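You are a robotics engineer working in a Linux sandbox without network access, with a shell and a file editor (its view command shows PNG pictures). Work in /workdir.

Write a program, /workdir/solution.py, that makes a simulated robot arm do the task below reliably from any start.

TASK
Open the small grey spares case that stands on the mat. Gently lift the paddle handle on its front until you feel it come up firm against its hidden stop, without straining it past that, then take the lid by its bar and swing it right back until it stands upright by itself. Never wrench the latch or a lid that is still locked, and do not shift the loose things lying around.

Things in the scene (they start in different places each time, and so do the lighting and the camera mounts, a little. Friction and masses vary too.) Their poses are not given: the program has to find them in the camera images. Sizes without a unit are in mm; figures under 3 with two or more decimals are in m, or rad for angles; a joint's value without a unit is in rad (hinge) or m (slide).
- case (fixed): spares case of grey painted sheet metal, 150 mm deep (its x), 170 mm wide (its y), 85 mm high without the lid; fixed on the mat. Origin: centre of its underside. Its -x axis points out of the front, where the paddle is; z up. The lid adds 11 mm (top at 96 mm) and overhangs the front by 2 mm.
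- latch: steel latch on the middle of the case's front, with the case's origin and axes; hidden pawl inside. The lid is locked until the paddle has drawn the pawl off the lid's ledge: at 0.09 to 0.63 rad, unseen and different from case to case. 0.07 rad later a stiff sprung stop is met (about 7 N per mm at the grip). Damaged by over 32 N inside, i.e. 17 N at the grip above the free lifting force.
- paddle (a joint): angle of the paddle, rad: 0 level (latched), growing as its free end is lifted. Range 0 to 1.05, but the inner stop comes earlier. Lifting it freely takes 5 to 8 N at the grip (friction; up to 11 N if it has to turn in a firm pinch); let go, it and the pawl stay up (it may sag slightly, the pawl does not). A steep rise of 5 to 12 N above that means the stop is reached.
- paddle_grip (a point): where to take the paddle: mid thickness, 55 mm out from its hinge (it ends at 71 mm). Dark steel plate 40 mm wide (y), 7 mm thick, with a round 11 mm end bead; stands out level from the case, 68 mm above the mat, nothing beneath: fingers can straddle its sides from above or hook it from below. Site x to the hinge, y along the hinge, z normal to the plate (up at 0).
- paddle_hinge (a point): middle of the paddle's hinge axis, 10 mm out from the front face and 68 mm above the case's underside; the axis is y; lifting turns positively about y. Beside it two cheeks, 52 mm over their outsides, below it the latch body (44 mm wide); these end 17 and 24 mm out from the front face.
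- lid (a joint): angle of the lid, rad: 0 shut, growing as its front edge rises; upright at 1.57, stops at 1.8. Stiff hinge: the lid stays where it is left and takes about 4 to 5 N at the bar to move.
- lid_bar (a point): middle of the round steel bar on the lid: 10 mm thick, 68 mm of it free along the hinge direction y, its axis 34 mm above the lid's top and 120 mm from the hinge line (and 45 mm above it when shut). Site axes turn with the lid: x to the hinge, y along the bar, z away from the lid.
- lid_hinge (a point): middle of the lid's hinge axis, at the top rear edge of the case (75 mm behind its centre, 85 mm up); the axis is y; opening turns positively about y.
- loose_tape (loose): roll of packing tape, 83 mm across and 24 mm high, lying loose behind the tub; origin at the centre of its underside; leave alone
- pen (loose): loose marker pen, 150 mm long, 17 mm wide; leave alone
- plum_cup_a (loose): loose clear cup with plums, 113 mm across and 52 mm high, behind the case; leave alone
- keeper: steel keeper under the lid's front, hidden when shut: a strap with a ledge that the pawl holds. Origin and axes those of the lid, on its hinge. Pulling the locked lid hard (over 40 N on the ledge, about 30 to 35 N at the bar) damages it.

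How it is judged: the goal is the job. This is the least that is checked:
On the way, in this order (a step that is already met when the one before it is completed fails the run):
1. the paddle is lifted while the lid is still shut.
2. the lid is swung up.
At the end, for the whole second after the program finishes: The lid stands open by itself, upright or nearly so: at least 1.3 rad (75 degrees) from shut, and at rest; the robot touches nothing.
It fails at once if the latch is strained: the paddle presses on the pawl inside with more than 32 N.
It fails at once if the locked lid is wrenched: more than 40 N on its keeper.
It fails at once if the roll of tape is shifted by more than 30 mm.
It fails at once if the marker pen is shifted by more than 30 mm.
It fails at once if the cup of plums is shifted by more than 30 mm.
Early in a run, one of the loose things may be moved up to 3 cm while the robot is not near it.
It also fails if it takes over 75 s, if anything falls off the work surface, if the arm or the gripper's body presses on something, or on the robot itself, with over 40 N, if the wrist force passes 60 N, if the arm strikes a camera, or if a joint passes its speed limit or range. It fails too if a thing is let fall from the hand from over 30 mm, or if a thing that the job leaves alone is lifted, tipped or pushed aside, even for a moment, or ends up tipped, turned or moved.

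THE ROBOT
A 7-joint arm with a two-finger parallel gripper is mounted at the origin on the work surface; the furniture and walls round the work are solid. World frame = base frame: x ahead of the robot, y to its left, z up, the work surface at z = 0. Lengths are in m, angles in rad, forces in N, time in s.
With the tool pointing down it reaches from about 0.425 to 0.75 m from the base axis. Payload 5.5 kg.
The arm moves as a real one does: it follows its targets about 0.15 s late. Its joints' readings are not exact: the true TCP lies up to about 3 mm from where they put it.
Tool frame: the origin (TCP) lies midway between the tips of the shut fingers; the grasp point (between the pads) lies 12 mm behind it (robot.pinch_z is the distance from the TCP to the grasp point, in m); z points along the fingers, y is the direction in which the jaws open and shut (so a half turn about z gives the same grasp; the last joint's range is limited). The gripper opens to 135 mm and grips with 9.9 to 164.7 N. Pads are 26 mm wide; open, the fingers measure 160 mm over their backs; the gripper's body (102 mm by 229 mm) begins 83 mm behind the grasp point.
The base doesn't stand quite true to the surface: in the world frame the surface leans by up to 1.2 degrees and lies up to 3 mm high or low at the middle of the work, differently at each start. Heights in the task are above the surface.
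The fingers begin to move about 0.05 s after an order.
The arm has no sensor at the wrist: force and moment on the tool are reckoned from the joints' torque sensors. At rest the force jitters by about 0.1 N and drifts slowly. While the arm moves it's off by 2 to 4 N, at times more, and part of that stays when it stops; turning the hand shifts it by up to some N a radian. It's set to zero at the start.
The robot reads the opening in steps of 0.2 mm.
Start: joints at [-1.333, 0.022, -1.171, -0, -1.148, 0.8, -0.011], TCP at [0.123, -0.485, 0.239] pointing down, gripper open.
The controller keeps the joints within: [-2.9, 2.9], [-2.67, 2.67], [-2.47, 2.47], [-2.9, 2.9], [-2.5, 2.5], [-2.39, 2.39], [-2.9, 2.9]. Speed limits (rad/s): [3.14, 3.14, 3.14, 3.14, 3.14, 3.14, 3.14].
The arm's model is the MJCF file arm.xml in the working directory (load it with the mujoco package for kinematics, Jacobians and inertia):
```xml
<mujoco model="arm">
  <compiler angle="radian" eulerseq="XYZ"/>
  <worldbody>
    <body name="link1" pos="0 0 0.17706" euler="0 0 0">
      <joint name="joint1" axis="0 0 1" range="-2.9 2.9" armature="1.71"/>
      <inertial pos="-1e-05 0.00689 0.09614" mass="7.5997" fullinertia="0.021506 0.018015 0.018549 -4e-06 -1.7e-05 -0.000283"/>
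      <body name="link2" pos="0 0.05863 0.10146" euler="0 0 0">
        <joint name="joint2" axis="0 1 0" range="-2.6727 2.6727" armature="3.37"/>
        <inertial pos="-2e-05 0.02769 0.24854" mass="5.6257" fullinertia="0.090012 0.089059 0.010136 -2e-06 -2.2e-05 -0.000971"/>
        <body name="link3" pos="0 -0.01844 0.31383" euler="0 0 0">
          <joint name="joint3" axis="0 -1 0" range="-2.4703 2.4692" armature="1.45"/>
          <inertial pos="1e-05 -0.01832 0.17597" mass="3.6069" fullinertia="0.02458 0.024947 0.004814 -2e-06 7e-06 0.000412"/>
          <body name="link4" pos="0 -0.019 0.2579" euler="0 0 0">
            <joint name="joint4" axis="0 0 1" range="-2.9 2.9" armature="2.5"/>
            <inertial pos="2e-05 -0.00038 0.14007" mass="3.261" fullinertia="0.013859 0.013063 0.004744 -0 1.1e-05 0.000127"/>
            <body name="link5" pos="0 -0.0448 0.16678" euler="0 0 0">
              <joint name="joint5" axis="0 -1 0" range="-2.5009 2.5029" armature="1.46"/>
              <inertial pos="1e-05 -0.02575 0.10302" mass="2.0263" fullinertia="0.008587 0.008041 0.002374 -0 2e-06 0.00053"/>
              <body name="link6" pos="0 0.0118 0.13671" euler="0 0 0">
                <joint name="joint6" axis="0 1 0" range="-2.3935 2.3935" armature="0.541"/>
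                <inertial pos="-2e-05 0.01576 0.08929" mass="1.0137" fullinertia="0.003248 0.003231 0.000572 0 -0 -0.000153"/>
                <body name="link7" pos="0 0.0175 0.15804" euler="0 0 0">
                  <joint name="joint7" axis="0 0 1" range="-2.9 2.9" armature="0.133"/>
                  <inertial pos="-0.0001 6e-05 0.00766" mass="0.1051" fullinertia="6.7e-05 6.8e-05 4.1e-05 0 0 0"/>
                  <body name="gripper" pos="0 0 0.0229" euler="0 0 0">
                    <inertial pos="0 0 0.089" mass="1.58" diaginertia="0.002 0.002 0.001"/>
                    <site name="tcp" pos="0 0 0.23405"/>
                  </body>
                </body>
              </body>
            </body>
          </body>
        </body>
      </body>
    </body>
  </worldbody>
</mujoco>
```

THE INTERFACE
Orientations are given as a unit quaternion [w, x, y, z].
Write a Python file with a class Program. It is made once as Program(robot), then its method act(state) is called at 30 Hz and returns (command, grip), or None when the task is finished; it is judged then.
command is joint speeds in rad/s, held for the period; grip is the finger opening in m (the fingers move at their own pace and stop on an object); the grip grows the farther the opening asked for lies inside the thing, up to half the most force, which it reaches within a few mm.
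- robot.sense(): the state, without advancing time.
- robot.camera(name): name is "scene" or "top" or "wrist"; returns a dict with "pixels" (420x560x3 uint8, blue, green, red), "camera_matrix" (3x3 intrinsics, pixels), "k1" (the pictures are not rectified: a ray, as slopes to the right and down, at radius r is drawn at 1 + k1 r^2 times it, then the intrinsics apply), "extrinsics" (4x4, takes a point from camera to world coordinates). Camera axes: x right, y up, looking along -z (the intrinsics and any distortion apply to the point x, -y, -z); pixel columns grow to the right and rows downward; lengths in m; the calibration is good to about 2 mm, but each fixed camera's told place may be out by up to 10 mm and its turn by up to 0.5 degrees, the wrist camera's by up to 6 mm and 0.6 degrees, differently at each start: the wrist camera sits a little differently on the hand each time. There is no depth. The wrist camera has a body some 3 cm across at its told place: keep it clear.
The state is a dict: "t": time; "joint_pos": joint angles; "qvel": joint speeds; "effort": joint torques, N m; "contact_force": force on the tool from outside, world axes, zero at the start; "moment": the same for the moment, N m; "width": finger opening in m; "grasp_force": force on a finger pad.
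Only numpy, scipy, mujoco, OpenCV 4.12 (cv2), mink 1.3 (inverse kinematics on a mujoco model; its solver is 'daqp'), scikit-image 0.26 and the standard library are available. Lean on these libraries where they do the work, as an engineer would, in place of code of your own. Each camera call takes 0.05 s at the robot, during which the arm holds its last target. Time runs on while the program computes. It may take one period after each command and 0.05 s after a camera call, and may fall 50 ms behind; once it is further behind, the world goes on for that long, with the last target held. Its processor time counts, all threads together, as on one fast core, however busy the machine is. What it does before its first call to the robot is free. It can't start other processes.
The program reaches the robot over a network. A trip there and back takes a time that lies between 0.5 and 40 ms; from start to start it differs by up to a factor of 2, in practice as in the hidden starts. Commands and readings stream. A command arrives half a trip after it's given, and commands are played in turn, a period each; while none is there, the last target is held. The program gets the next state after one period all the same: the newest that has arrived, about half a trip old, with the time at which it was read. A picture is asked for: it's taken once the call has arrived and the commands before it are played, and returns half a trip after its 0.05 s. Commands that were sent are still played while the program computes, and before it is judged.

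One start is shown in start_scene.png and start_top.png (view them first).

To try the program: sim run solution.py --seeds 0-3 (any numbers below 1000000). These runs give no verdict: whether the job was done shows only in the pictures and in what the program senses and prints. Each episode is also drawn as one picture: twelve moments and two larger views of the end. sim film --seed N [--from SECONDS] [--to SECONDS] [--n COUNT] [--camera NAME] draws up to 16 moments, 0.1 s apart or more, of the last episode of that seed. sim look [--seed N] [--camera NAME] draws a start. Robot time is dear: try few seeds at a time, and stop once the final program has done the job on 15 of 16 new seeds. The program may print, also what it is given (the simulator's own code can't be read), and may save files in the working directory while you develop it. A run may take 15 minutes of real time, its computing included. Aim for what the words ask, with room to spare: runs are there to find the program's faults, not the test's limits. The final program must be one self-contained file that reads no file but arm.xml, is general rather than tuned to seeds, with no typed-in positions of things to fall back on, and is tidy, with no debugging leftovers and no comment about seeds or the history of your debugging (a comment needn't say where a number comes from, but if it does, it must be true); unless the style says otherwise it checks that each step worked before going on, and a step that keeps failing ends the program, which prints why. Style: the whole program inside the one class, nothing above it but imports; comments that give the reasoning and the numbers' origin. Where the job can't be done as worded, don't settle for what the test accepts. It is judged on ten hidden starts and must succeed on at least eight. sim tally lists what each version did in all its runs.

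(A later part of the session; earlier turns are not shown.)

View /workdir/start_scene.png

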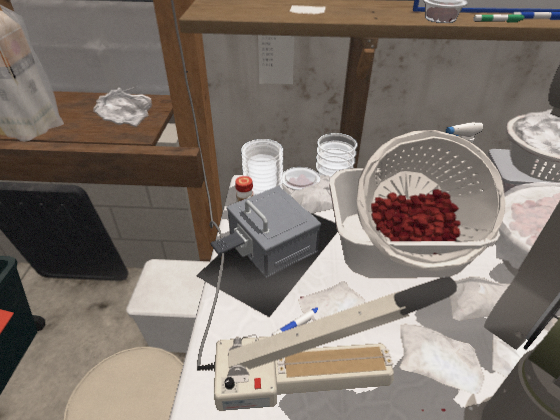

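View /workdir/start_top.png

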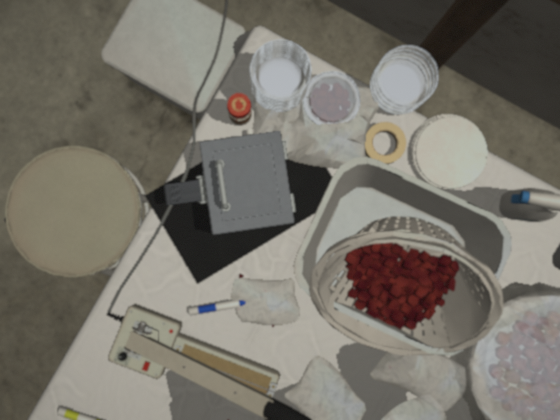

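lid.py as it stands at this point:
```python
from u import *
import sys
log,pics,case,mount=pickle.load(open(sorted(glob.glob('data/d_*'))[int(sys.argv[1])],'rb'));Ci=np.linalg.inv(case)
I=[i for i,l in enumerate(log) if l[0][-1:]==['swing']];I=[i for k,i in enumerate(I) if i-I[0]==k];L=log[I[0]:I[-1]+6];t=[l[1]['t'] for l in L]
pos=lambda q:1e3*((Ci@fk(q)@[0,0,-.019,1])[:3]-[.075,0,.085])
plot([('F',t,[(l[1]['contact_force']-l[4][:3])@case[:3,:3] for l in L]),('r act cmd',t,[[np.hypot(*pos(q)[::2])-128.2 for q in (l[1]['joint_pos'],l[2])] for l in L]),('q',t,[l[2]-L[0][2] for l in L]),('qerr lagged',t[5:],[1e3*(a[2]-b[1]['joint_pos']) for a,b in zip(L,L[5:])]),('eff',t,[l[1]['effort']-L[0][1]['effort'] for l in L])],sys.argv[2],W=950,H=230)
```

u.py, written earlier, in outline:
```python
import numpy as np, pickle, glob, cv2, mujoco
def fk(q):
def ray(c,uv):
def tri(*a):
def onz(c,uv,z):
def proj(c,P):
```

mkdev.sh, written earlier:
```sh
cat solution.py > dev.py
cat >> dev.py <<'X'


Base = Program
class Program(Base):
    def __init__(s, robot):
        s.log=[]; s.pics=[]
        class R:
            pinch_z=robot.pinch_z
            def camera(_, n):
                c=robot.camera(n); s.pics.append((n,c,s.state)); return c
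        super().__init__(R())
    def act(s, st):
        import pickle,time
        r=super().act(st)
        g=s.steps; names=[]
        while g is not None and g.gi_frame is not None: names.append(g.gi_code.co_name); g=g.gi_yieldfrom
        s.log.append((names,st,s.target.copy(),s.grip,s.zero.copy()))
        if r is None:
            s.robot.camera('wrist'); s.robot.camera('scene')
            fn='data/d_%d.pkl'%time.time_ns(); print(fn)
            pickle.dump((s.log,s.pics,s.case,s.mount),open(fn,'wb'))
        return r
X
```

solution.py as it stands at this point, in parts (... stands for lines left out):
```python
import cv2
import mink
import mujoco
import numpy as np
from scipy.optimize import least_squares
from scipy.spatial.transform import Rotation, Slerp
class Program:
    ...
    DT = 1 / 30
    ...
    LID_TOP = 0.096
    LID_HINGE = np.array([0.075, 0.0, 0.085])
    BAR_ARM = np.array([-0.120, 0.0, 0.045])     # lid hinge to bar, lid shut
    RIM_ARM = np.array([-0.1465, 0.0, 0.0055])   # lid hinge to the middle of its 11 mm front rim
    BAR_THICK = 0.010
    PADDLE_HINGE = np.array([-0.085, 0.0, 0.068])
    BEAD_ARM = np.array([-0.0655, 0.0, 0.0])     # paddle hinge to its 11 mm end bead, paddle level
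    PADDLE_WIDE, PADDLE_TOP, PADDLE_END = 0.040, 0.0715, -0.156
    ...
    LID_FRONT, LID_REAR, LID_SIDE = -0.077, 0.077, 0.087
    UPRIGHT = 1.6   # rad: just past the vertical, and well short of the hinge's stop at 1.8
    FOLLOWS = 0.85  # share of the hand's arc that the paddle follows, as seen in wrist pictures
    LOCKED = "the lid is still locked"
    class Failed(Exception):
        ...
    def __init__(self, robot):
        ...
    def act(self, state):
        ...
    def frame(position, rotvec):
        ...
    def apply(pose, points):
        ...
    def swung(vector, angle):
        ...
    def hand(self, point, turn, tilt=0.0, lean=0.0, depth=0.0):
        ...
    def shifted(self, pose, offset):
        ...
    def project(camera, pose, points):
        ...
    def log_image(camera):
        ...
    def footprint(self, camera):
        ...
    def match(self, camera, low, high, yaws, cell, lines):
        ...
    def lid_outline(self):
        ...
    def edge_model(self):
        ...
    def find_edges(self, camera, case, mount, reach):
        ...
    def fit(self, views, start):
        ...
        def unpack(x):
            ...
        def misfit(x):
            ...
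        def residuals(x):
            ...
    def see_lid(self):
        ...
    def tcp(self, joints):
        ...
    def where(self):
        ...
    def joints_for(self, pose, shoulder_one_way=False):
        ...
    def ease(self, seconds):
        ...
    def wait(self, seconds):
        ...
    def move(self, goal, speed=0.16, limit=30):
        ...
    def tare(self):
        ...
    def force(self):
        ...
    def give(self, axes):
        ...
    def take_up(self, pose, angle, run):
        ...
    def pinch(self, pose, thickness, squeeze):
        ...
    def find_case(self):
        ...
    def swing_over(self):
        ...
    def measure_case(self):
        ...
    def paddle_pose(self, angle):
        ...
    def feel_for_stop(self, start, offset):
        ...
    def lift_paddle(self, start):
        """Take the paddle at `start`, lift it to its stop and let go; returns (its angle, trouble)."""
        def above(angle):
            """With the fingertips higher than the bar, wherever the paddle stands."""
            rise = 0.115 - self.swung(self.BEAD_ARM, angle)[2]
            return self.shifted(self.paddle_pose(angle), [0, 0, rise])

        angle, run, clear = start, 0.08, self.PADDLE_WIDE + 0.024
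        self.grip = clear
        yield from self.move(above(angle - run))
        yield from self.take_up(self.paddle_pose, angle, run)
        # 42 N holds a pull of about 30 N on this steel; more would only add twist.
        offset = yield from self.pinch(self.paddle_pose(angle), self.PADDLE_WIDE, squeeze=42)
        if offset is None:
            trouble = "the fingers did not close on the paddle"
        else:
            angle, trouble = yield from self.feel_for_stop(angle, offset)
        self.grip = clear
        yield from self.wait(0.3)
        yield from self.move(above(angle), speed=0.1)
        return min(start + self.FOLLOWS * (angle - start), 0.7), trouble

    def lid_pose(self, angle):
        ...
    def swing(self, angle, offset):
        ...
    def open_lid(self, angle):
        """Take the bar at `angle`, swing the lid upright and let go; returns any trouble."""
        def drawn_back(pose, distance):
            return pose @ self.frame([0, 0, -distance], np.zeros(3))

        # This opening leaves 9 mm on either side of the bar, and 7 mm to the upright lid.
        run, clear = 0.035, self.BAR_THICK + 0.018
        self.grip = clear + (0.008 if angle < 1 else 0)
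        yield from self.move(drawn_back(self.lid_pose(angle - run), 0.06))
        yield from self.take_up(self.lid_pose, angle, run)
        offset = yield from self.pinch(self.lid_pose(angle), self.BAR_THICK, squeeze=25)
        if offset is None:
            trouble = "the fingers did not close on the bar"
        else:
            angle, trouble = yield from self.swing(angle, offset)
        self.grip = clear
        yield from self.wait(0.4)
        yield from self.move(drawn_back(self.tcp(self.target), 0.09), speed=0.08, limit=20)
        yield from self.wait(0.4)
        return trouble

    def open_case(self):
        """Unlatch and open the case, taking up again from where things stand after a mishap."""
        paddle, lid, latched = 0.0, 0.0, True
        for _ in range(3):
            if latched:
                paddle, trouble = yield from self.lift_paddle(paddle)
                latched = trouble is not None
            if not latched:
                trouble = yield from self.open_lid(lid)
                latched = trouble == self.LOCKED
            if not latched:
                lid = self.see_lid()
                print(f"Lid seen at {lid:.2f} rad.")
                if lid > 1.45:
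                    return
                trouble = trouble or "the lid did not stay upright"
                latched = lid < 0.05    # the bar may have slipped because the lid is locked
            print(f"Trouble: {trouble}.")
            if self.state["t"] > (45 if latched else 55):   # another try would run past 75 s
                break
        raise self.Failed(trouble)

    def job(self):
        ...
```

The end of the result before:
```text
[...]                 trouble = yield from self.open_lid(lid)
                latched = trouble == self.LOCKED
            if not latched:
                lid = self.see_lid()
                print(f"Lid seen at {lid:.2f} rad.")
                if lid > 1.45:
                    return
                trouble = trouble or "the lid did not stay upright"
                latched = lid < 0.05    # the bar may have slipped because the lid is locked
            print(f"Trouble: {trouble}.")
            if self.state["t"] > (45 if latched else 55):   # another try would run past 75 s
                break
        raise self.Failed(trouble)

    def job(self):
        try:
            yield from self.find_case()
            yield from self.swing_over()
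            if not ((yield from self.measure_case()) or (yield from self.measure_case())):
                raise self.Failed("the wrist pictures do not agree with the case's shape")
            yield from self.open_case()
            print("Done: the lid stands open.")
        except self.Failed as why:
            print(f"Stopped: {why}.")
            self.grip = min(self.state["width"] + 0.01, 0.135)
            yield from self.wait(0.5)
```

```bash
cd /workdir; python - <<'E'
s=open('solution.py').read()
for a,b in [("self.grip = clear + (0.008 if angle < 1 else 0)","self.grip = clear"),("(45 if latched else 55):   # another try would run past 75 s","(42 if latched else 55):   # another try could run past 75 s")]:
    assert a in s; s=s.replace(a,b)
open('solution.py','w').write(s)
E
sim run solution.py --seeds 1000-1003; sim run solution.py --seeds 1004-1007
```

```text
seed 1000: ran (45.08 s, 1.16 s of it while the program computed)
  peaks (forces smoothed over 0.04 s; joint_speed as a share of its limit): {'wrist_N': 20.47, 'joint_speed': 0.71}
  printed:
    Case at x 0.527, y 0.223: 92% of its edges fit within a pixel.
    Paddle firm with the hand at 0.57 rad: the pull rose from 13.5 to 19.1 N.
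    Lid seen at 1.58 rad.
    Done: the lid stands open.
seed 1001: ran (46.43 s, 1.17 s of it while the program computed)
  peaks (forces smoothed over 0.04 s; joint_speed as a share of its limit): {'wrist_N': 16.64, 'joint_speed': 0.7}
  printed:
    Case at x 0.525, y 0.235: 86% of its edges fit within a pixel.
    Paddle firm with the hand at 0.62 rad: the pull rose from 11.5 to 17.1 N.
    Lid seen at 1.58 rad.
    Done: the lid stands open.
seed 1002: ran (44.42 s, 1.17 s of it while the program computed)
  peaks (forces smoothed over 0.04 s; joint_speed as a share of its limit): {'wrist_N': 20.52, 'joint_speed': 0.71}
  printed:
    Case at x 0.564, y 0.187: 74% of its edges fit within a pixel.
    Paddle firm with the hand at 0.52 rad: the pull rose from 12.2 to 17.8 N.
    Lid seen at 1.59 rad.
    Done: the lid stands open.
seed 1003: ran (45.8 s, 1.15 s of it while the program computed)
  peaks (forces smoothed over 0.04 s; joint_speed as a share of its limit): {'wrist_N': 29.86, 'joint_speed': 0.71}
  printed:
    Case at x 0.603, y 0.113: 83% of its edges fit within a pixel.
    Paddle firm with the hand at 0.60 rad: the pull rose from 9.9 to 15.6 N.
    Lid seen at 1.60 rad.
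    Done: the lid stands open.
seed 1000 drawn, picture: /workdir/pics/film_31_1000.png
seed 1001 drawn, picture: /workdir/pics/film_31_1001.png
seed 1002 drawn, picture: /workdir/pics/film_31_1002.png
seed 1003 drawn, picture: /workdir/pics/film_31_1003.png
4 run
seed 1004: ran (45.61 s, 1.09 s of it while the program computed)
  peaks (forces smoothed over 0.04 s; joint_speed as a share of its limit): {'wrist_N': 20.23, 'joint_speed': 0.7}
  printed:
    Case at x 0.556, y 0.262: 88% of its edges fit within a pixel.
    Paddle firm with the hand at 0.60 rad: the pull rose from 12.2 to 18.1 N.
    Lid seen at 1.59 rad.
    Done: the lid stands open.
seed 1005: ran (46.52 s, 1.03 s of it while the program computed)
  peaks (forces smoothed over 0.04 s; joint_speed as a share of its limit): {'wrist_N': 18.88, 'joint_speed': 0.7}
  printed:
    Case at x 0.536, y 0.236: 86% of its edges fit within a pixel.
    Paddle firm with the hand at 0.64 rad: the pull rose from 10.9 to 16.7 N.
    Lid seen at 1.59 rad.
    Done: the lid stands open.
seed 1006: ran (49.56 s, 1.01 s of it while the program computed)
  peaks (forces smoothed over 0.04 s; joint_speed as a share of its limit): {'wrist_N': 17.41, 'joint_speed': 0.68}
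  printed:
    Case at x 0.523, y 0.250: 87% of its edges fit within a pixel.
    Paddle firm with the hand at 0.76 rad: the pull rose from 12.3 to 17.8 N.
    Lid seen at 1.60 rad.
    Done: the lid stands open.
seed 1007: ran (46.56 s, 1.13 s of it while the program computed)
  peaks (forces smoothed over 0.04 s; joint_speed as a share of its limit): {'wrist_N': 17.92, 'joint_speed': 0.7}
  printed:
    Case at x 0.585, y 0.155: 87% of its edges fit within a pixel.
    Paddle firm with the hand at 0.65 rad: the pull rose from 9.6 to 15.2 N.
    Lid seen at 1.59 rad.
    Done: the lid stands open.
seed 1004 drawn, picture: /workdir/pics/film_35_1004.png
seed 1005 drawn, picture: /workdir/pics/film_35_1005.png
seed 1006 drawn, picture: /workdir/pics/film_35_1006.png
seed 1007 drawn, picture: /workdir/pics/film_35_1007.png
4 run
```

```bash
cd /workdir; sh mkdev.sh; sim run dev.py --seeds 1003 | head -3; python lid.py -1 p.png; python -c "
from u import *
log,pics,case,mount=pickle.load(open(sorted(glob.glob('data/d_*'))[-1],'rb'))
F=np.array([np.linalg.norm(l[1]['contact_force']-l[4][:3]) for l in log]);i=F.argmax();print(F[i],log[i][0],log[i][1]['t'])"
```

View /workdir/p.png

View /workdir/pics/film_31_1003.png

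```text
seed 1003: ran (45.94 s, 1.15 s of it while the program computed)
  peaks (forces smoothed over 0.04 s; joint_speed as a share of its limit): {'wrist_N': 29.86, 'joint_speed': 0.71}
  printed:
31.076556745016113 ['job', 'open_case', 'open_lid', 'swing'] 36.7917
```

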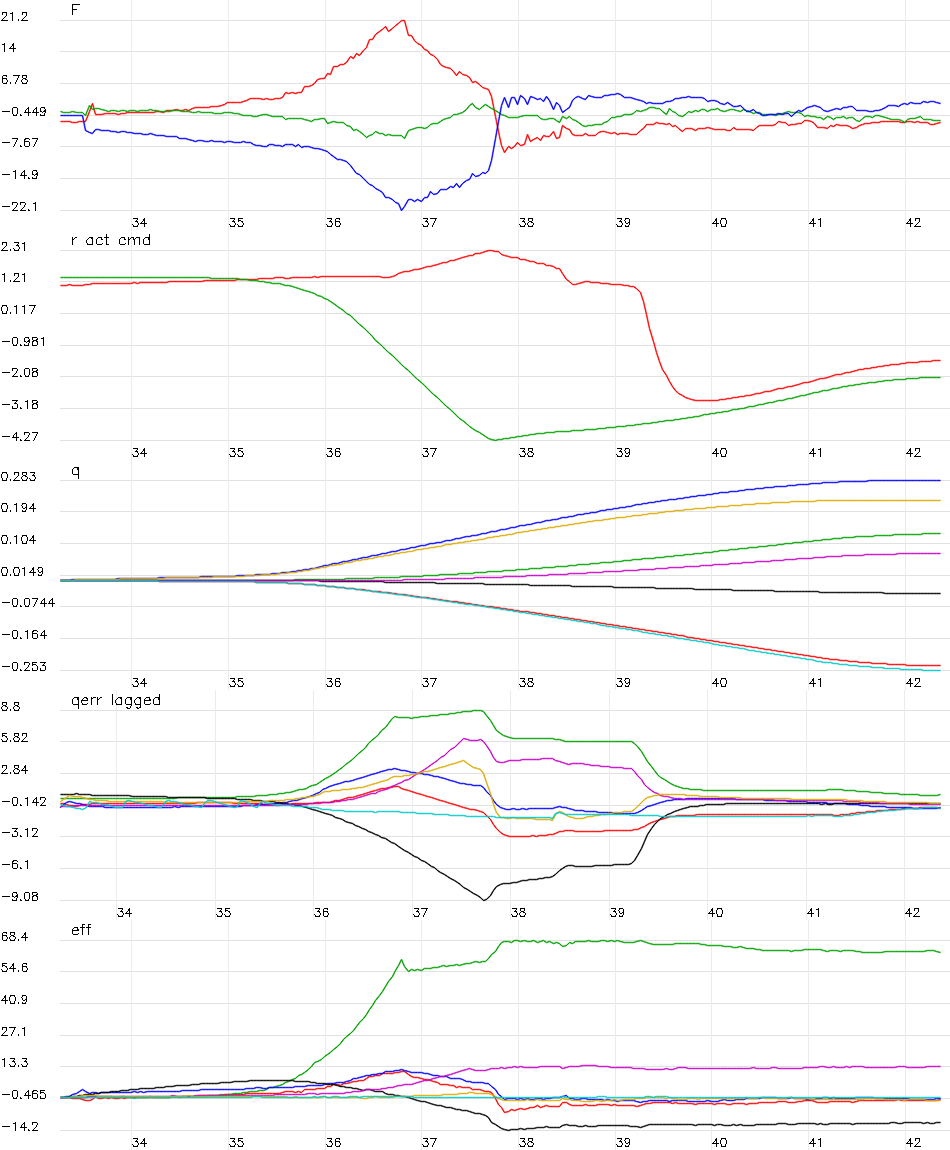

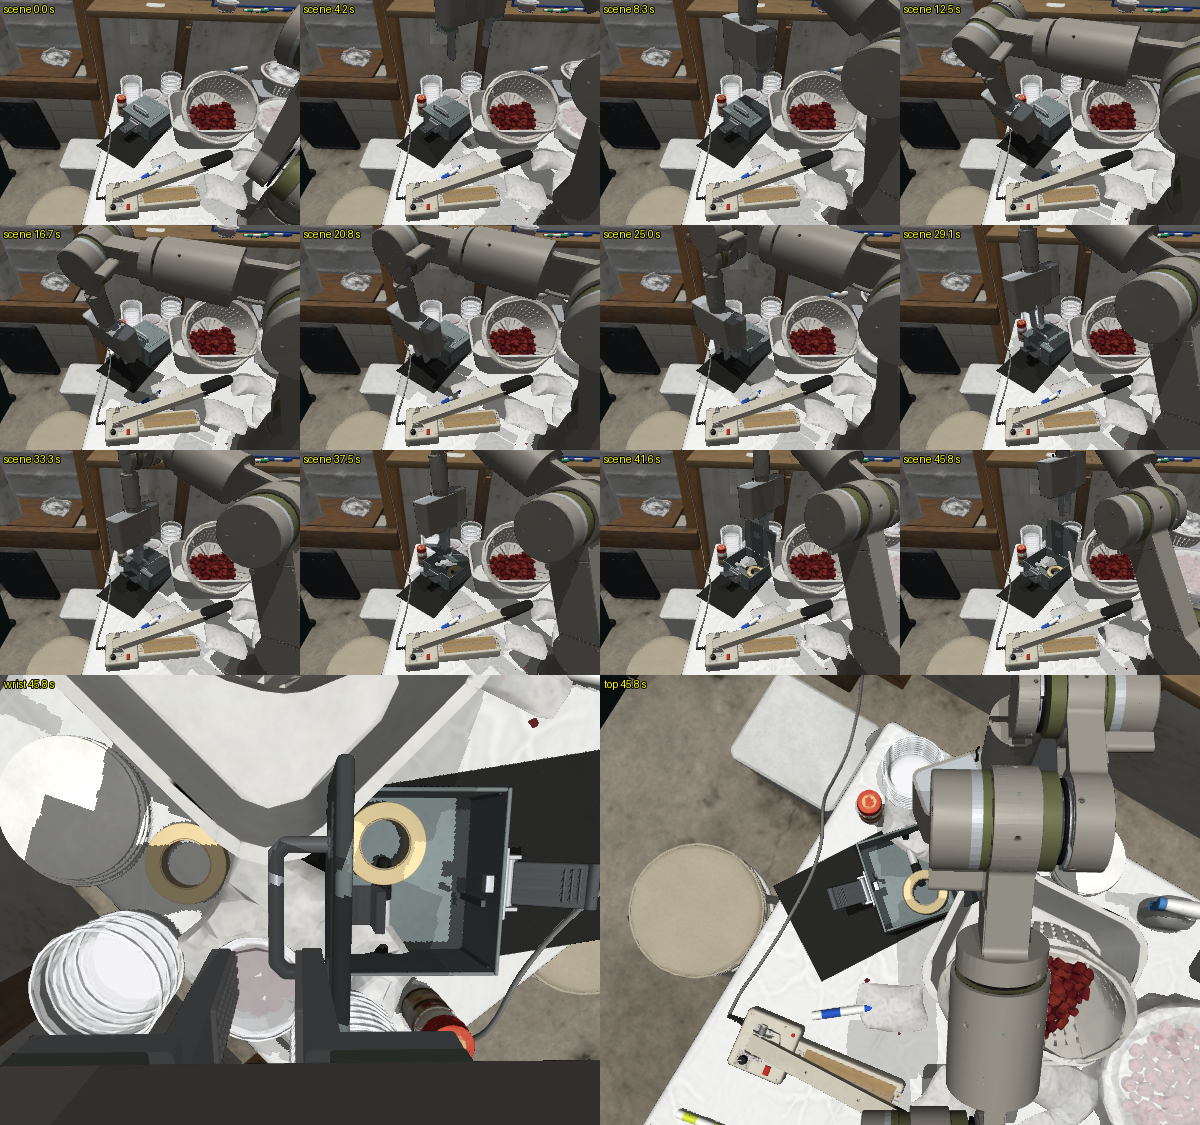

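```bash
cd /workdir; sim run solution.py --seeds 1008-1011; sim run solution.py --seeds 1012-1015; sim tally; python -c "
import cv2,glob,numpy as np
im=[cv2.imread(sorted(glob.glob(f'pics/film_*_{s}.png'))[0]) for s in range(1000,1016)]
t=[np.hstack([i[:225,:300][70:190,70:230],i[450:675,900:][70:190,70:230]]) for i in im]
cv2.imwrite('m.png',cv2.resize(np.vstack([np.hstack(t[k*4:k*4+4]) for k in range(4)]),None,fx=1.5,fy=1.5,interpolation=cv2.INTER_CUBIC))
t=[cv2.resize(i[675:,:600],None,fx=.7,fy=.7,interpolation=cv2.INTER_AREA) for i in im]
cv2.imwrite('p.png',np.vstack([np.hstack(t[k*4:k*4+4]) for k in range(4)]))"
```

View /workdir/m.png

View /workdir/p.png

```text
seed 1008: ran (42.25 s, 1.08 s of it while the program computed)
  peaks (forces smoothed over 0.04 s; joint_speed as a share of its limit): {'wrist_N': 18.3, 'joint_speed': 0.72}
  printed:
    Case at x 0.547, y 0.254: 89% of its edges fit within a pixel.
    Paddle firm with the hand at 0.35 rad: the pull rose from 8.1 to 13.7 N.
    Lid seen at 1.59 rad.
    Done: the lid stands open.
seed 1009: ran (41.1 s, 1.12 s of it while the program computed)
  peaks (forces smoothed over 0.04 s; joint_speed as a share of its limit): {'wrist_N': 17.16, 'joint_speed': 0.75}
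  printed:
    Case at x 0.583, y 0.144: 88% of its edges fit within a pixel.
    Paddle firm with the hand at 0.26 rad: the pull rose from 10.7 to 16.2 N.
    Lid seen at 1.60 rad.
    Done: the lid stands open.
seed 1010: ran (44.82 s, 1.08 s of it while the program computed)
  peaks (forces smoothed over 0.04 s; joint_speed as a share of its limit): {'wrist_N': 17.91, 'joint_speed': 0.72}
  printed:
    Case at x 0.618, y 0.139: 87% of its edges fit within a pixel.
    Paddle firm with the hand at 0.56 rad: the pull rose from 13.5 to 19.0 N.
    Lid seen at 1.58 rad.
    Done: the lid stands open.
seed 1011: ran (49.98 s, 1.09 s of it while the program computed)
  peaks (forces smoothed over 0.04 s; joint_speed as a share of its limit): {'wrist_N': 18.1, 'joint_speed': 0.66}
  printed:
    Case at x 0.526, y 0.248: 86% of its edges fit within a pixel.
    Paddle firm with the hand at 0.83 rad: the pull rose from 13.5 to 19.1 N.
    Lid seen at 1.59 rad.
    Done: the lid stands open.
seed 1008 drawn, picture: /workdir/pics/film_40_1008.png
seed 1009 drawn, picture: /workdir/pics/film_40_1009.png
seed 1010 drawn, picture: /workdir/pics/film_40_1010.png
seed 1011 drawn, picture: /workdir/pics/film_40_1011.png
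4 run
seed 1012: ran (44.32 s, 1.15 s of it while the program computed)
  peaks (forces smoothed over 0.04 s; joint_speed as a share of its limit): {'wrist_N': 19.15, 'joint_speed': 0.71}
  printed:
    Case at x 0.539, y 0.220: 86% of its edges fit within a pixel.
    Paddle firm with the hand at 0.51 rad: the pull rose from 12.6 to 18.1 N.
    Lid seen at 1.58 rad.
    Done: the lid stands open.
seed 1013: ran (47.55 s, 1.09 s of it while the program computed)
  peaks (forces smoothed over 0.04 s; joint_speed as a share of its limit): {'wrist_N': 23.06, 'joint_speed': 0.68}
  printed:
    Case at x 0.556, y 0.175: 95% of its edges fit within a pixel.
    Paddle firm with the hand at 0.73 rad: the pull rose from 11.8 to 17.4 N.
    Lid seen at 1.58 rad.
    Done: the lid stands open.
seed 1014: ran (41.47 s, 1.12 s of it while the program computed)
  peaks (forces smoothed over 0.04 s; joint_speed as a share of its limit): {'wrist_N': 17.4, 'joint_speed': 0.73}
  printed:
    Case at x 0.611, y 0.145: 88% of its edges fit within a pixel.
    Paddle firm with the hand at 0.36 rad: the pull rose from 13.5 to 19.1 N.
    Lid seen at 1.58 rad.
    Done: the lid stands open.
seed 1015: ran (42.68 s, 1.08 s of it while the program computed)
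  peaks (forces smoothed over 0.04 s; joint_speed as a share of its limit): {'wrist_N': 18.97, 'joint_speed': 0.72}
  printed:
    Case at x 0.597, y 0.132: 90% of its edges fit within a pixel.
    Paddle firm with the hand at 0.43 rad: the pull rose from 8.9 to 14.4 N.
    Lid seen at 1.59 rad.
    Done: the lid stands open.
seed 1012 drawn, picture: /workdir/pics/film_44_1012.png
seed 1013 drawn, picture: /workdir/pics/film_44_1013.png
seed 1014 drawn, picture: /workdir/pics/film_44_1014.png
seed 1015 drawn, picture: /workdir/pics/film_44_1015.png
4 run
versions 1-3: 4 runs
version 4, dev.py: 1 runs, on seeds 0; peak wrist force 24 N, highest fall 0 mm, largest shift of a thing to be left alone 0 mm
version 5, dev.py: 1 runs, on seeds 0; peak wrist force 31 N, highest fall 0 mm, largest shift of a thing to be left alone 0 mm
version 6, dev.py: 1 runs, on seeds 0; peak wrist force 13 N, highest fall 0 mm, largest shift of a thing to be left alone 0 mm
version 7, dev.py: 1 runs, on seeds 0; peak wrist force 15 N, highest fall 0 mm, largest shift of a thing to be left alone 0 mm
version 8, dev.py: 3 runs, on seeds 0-2; peak wrist force 19 N, highest fall 0 mm, largest shift of a thing to be left alone 0 mm
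version 9, dev.py: 3 runs, on seeds 0-2; peak wrist force 25 N, highest fall 0 mm, largest shift of a thing to be left alone 0 mm
version 10, dev.py: 4 runs, on seeds 148,183,189,199; peak wrist force 30 N, highest fall 0 mm, largest shift of a thing to be left alone 0 mm
version 11, dev.py: 4 runs, on seeds 3-5,148; peak wrist force 43 N, highest fall 0 mm, largest shift of a thing to be left alone 0 mm
version 12, dev.py: 4 runs, on seeds 5-8; peak wrist force 20 N, highest fall 0 mm, largest shift of a thing to be left alone 0 mm
version 13, dev.py: 1 runs, on seeds 0; peak wrist force 22 N, highest fall 0 mm, largest shift of a thing to be left alone 0 mm
version 14, solution.py as it stands: 16 runs, on seeds 1000-1015; peak wrist force 30 N, highest fall 0 mm, largest shift of a thing to be left alone 0 mm
version 15, dev.py: 1 runs, on seeds 1003; peak wrist force 30 N, highest fall 0 mm, largest shift of a thing to be left alone 0 mm
```

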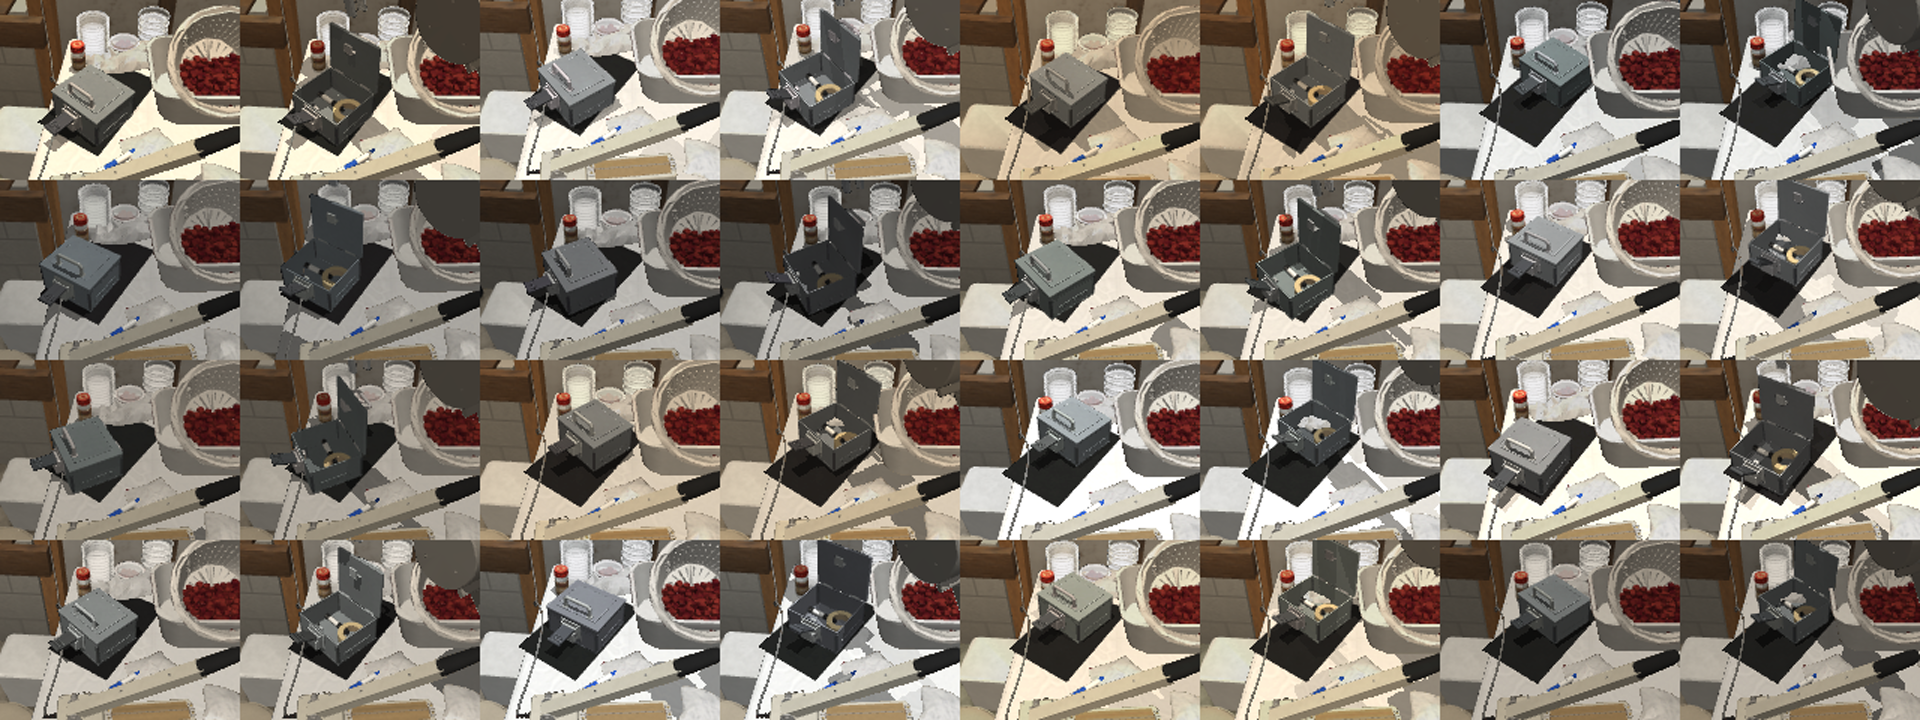

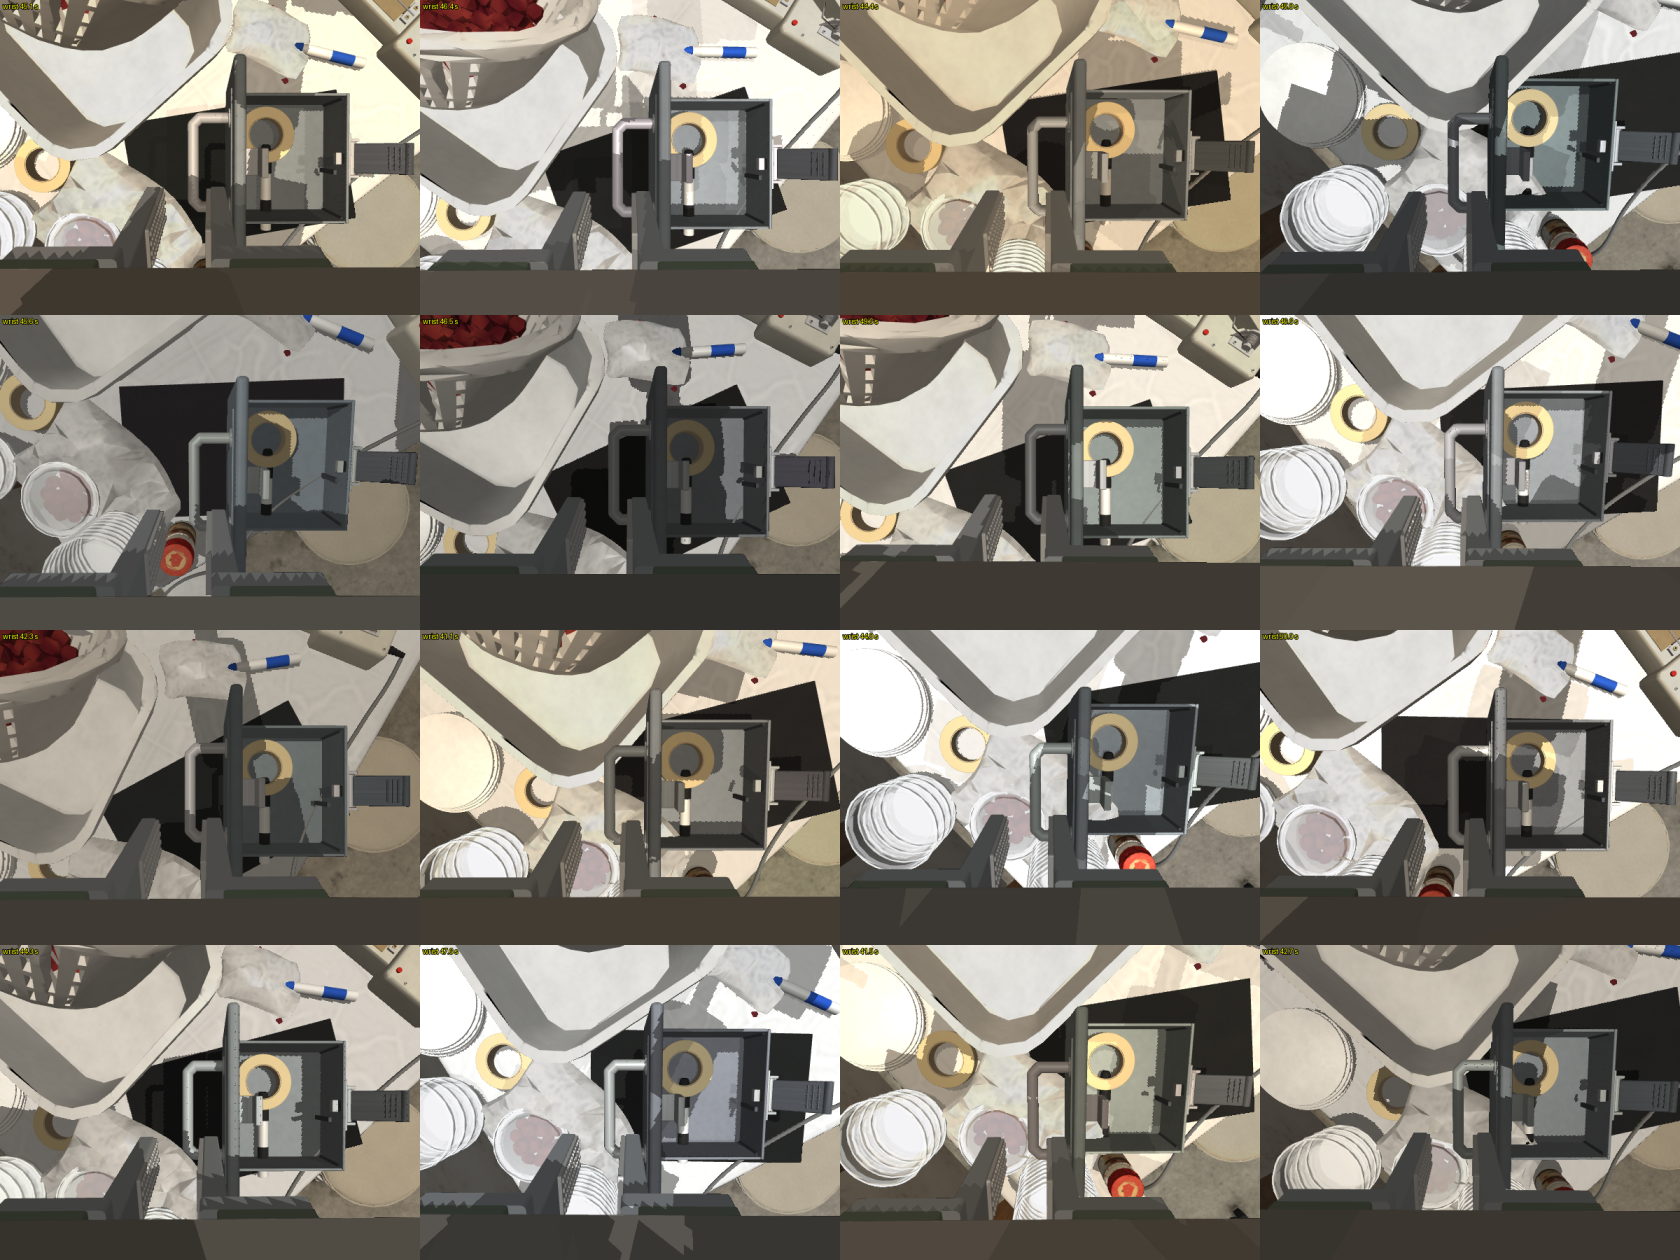

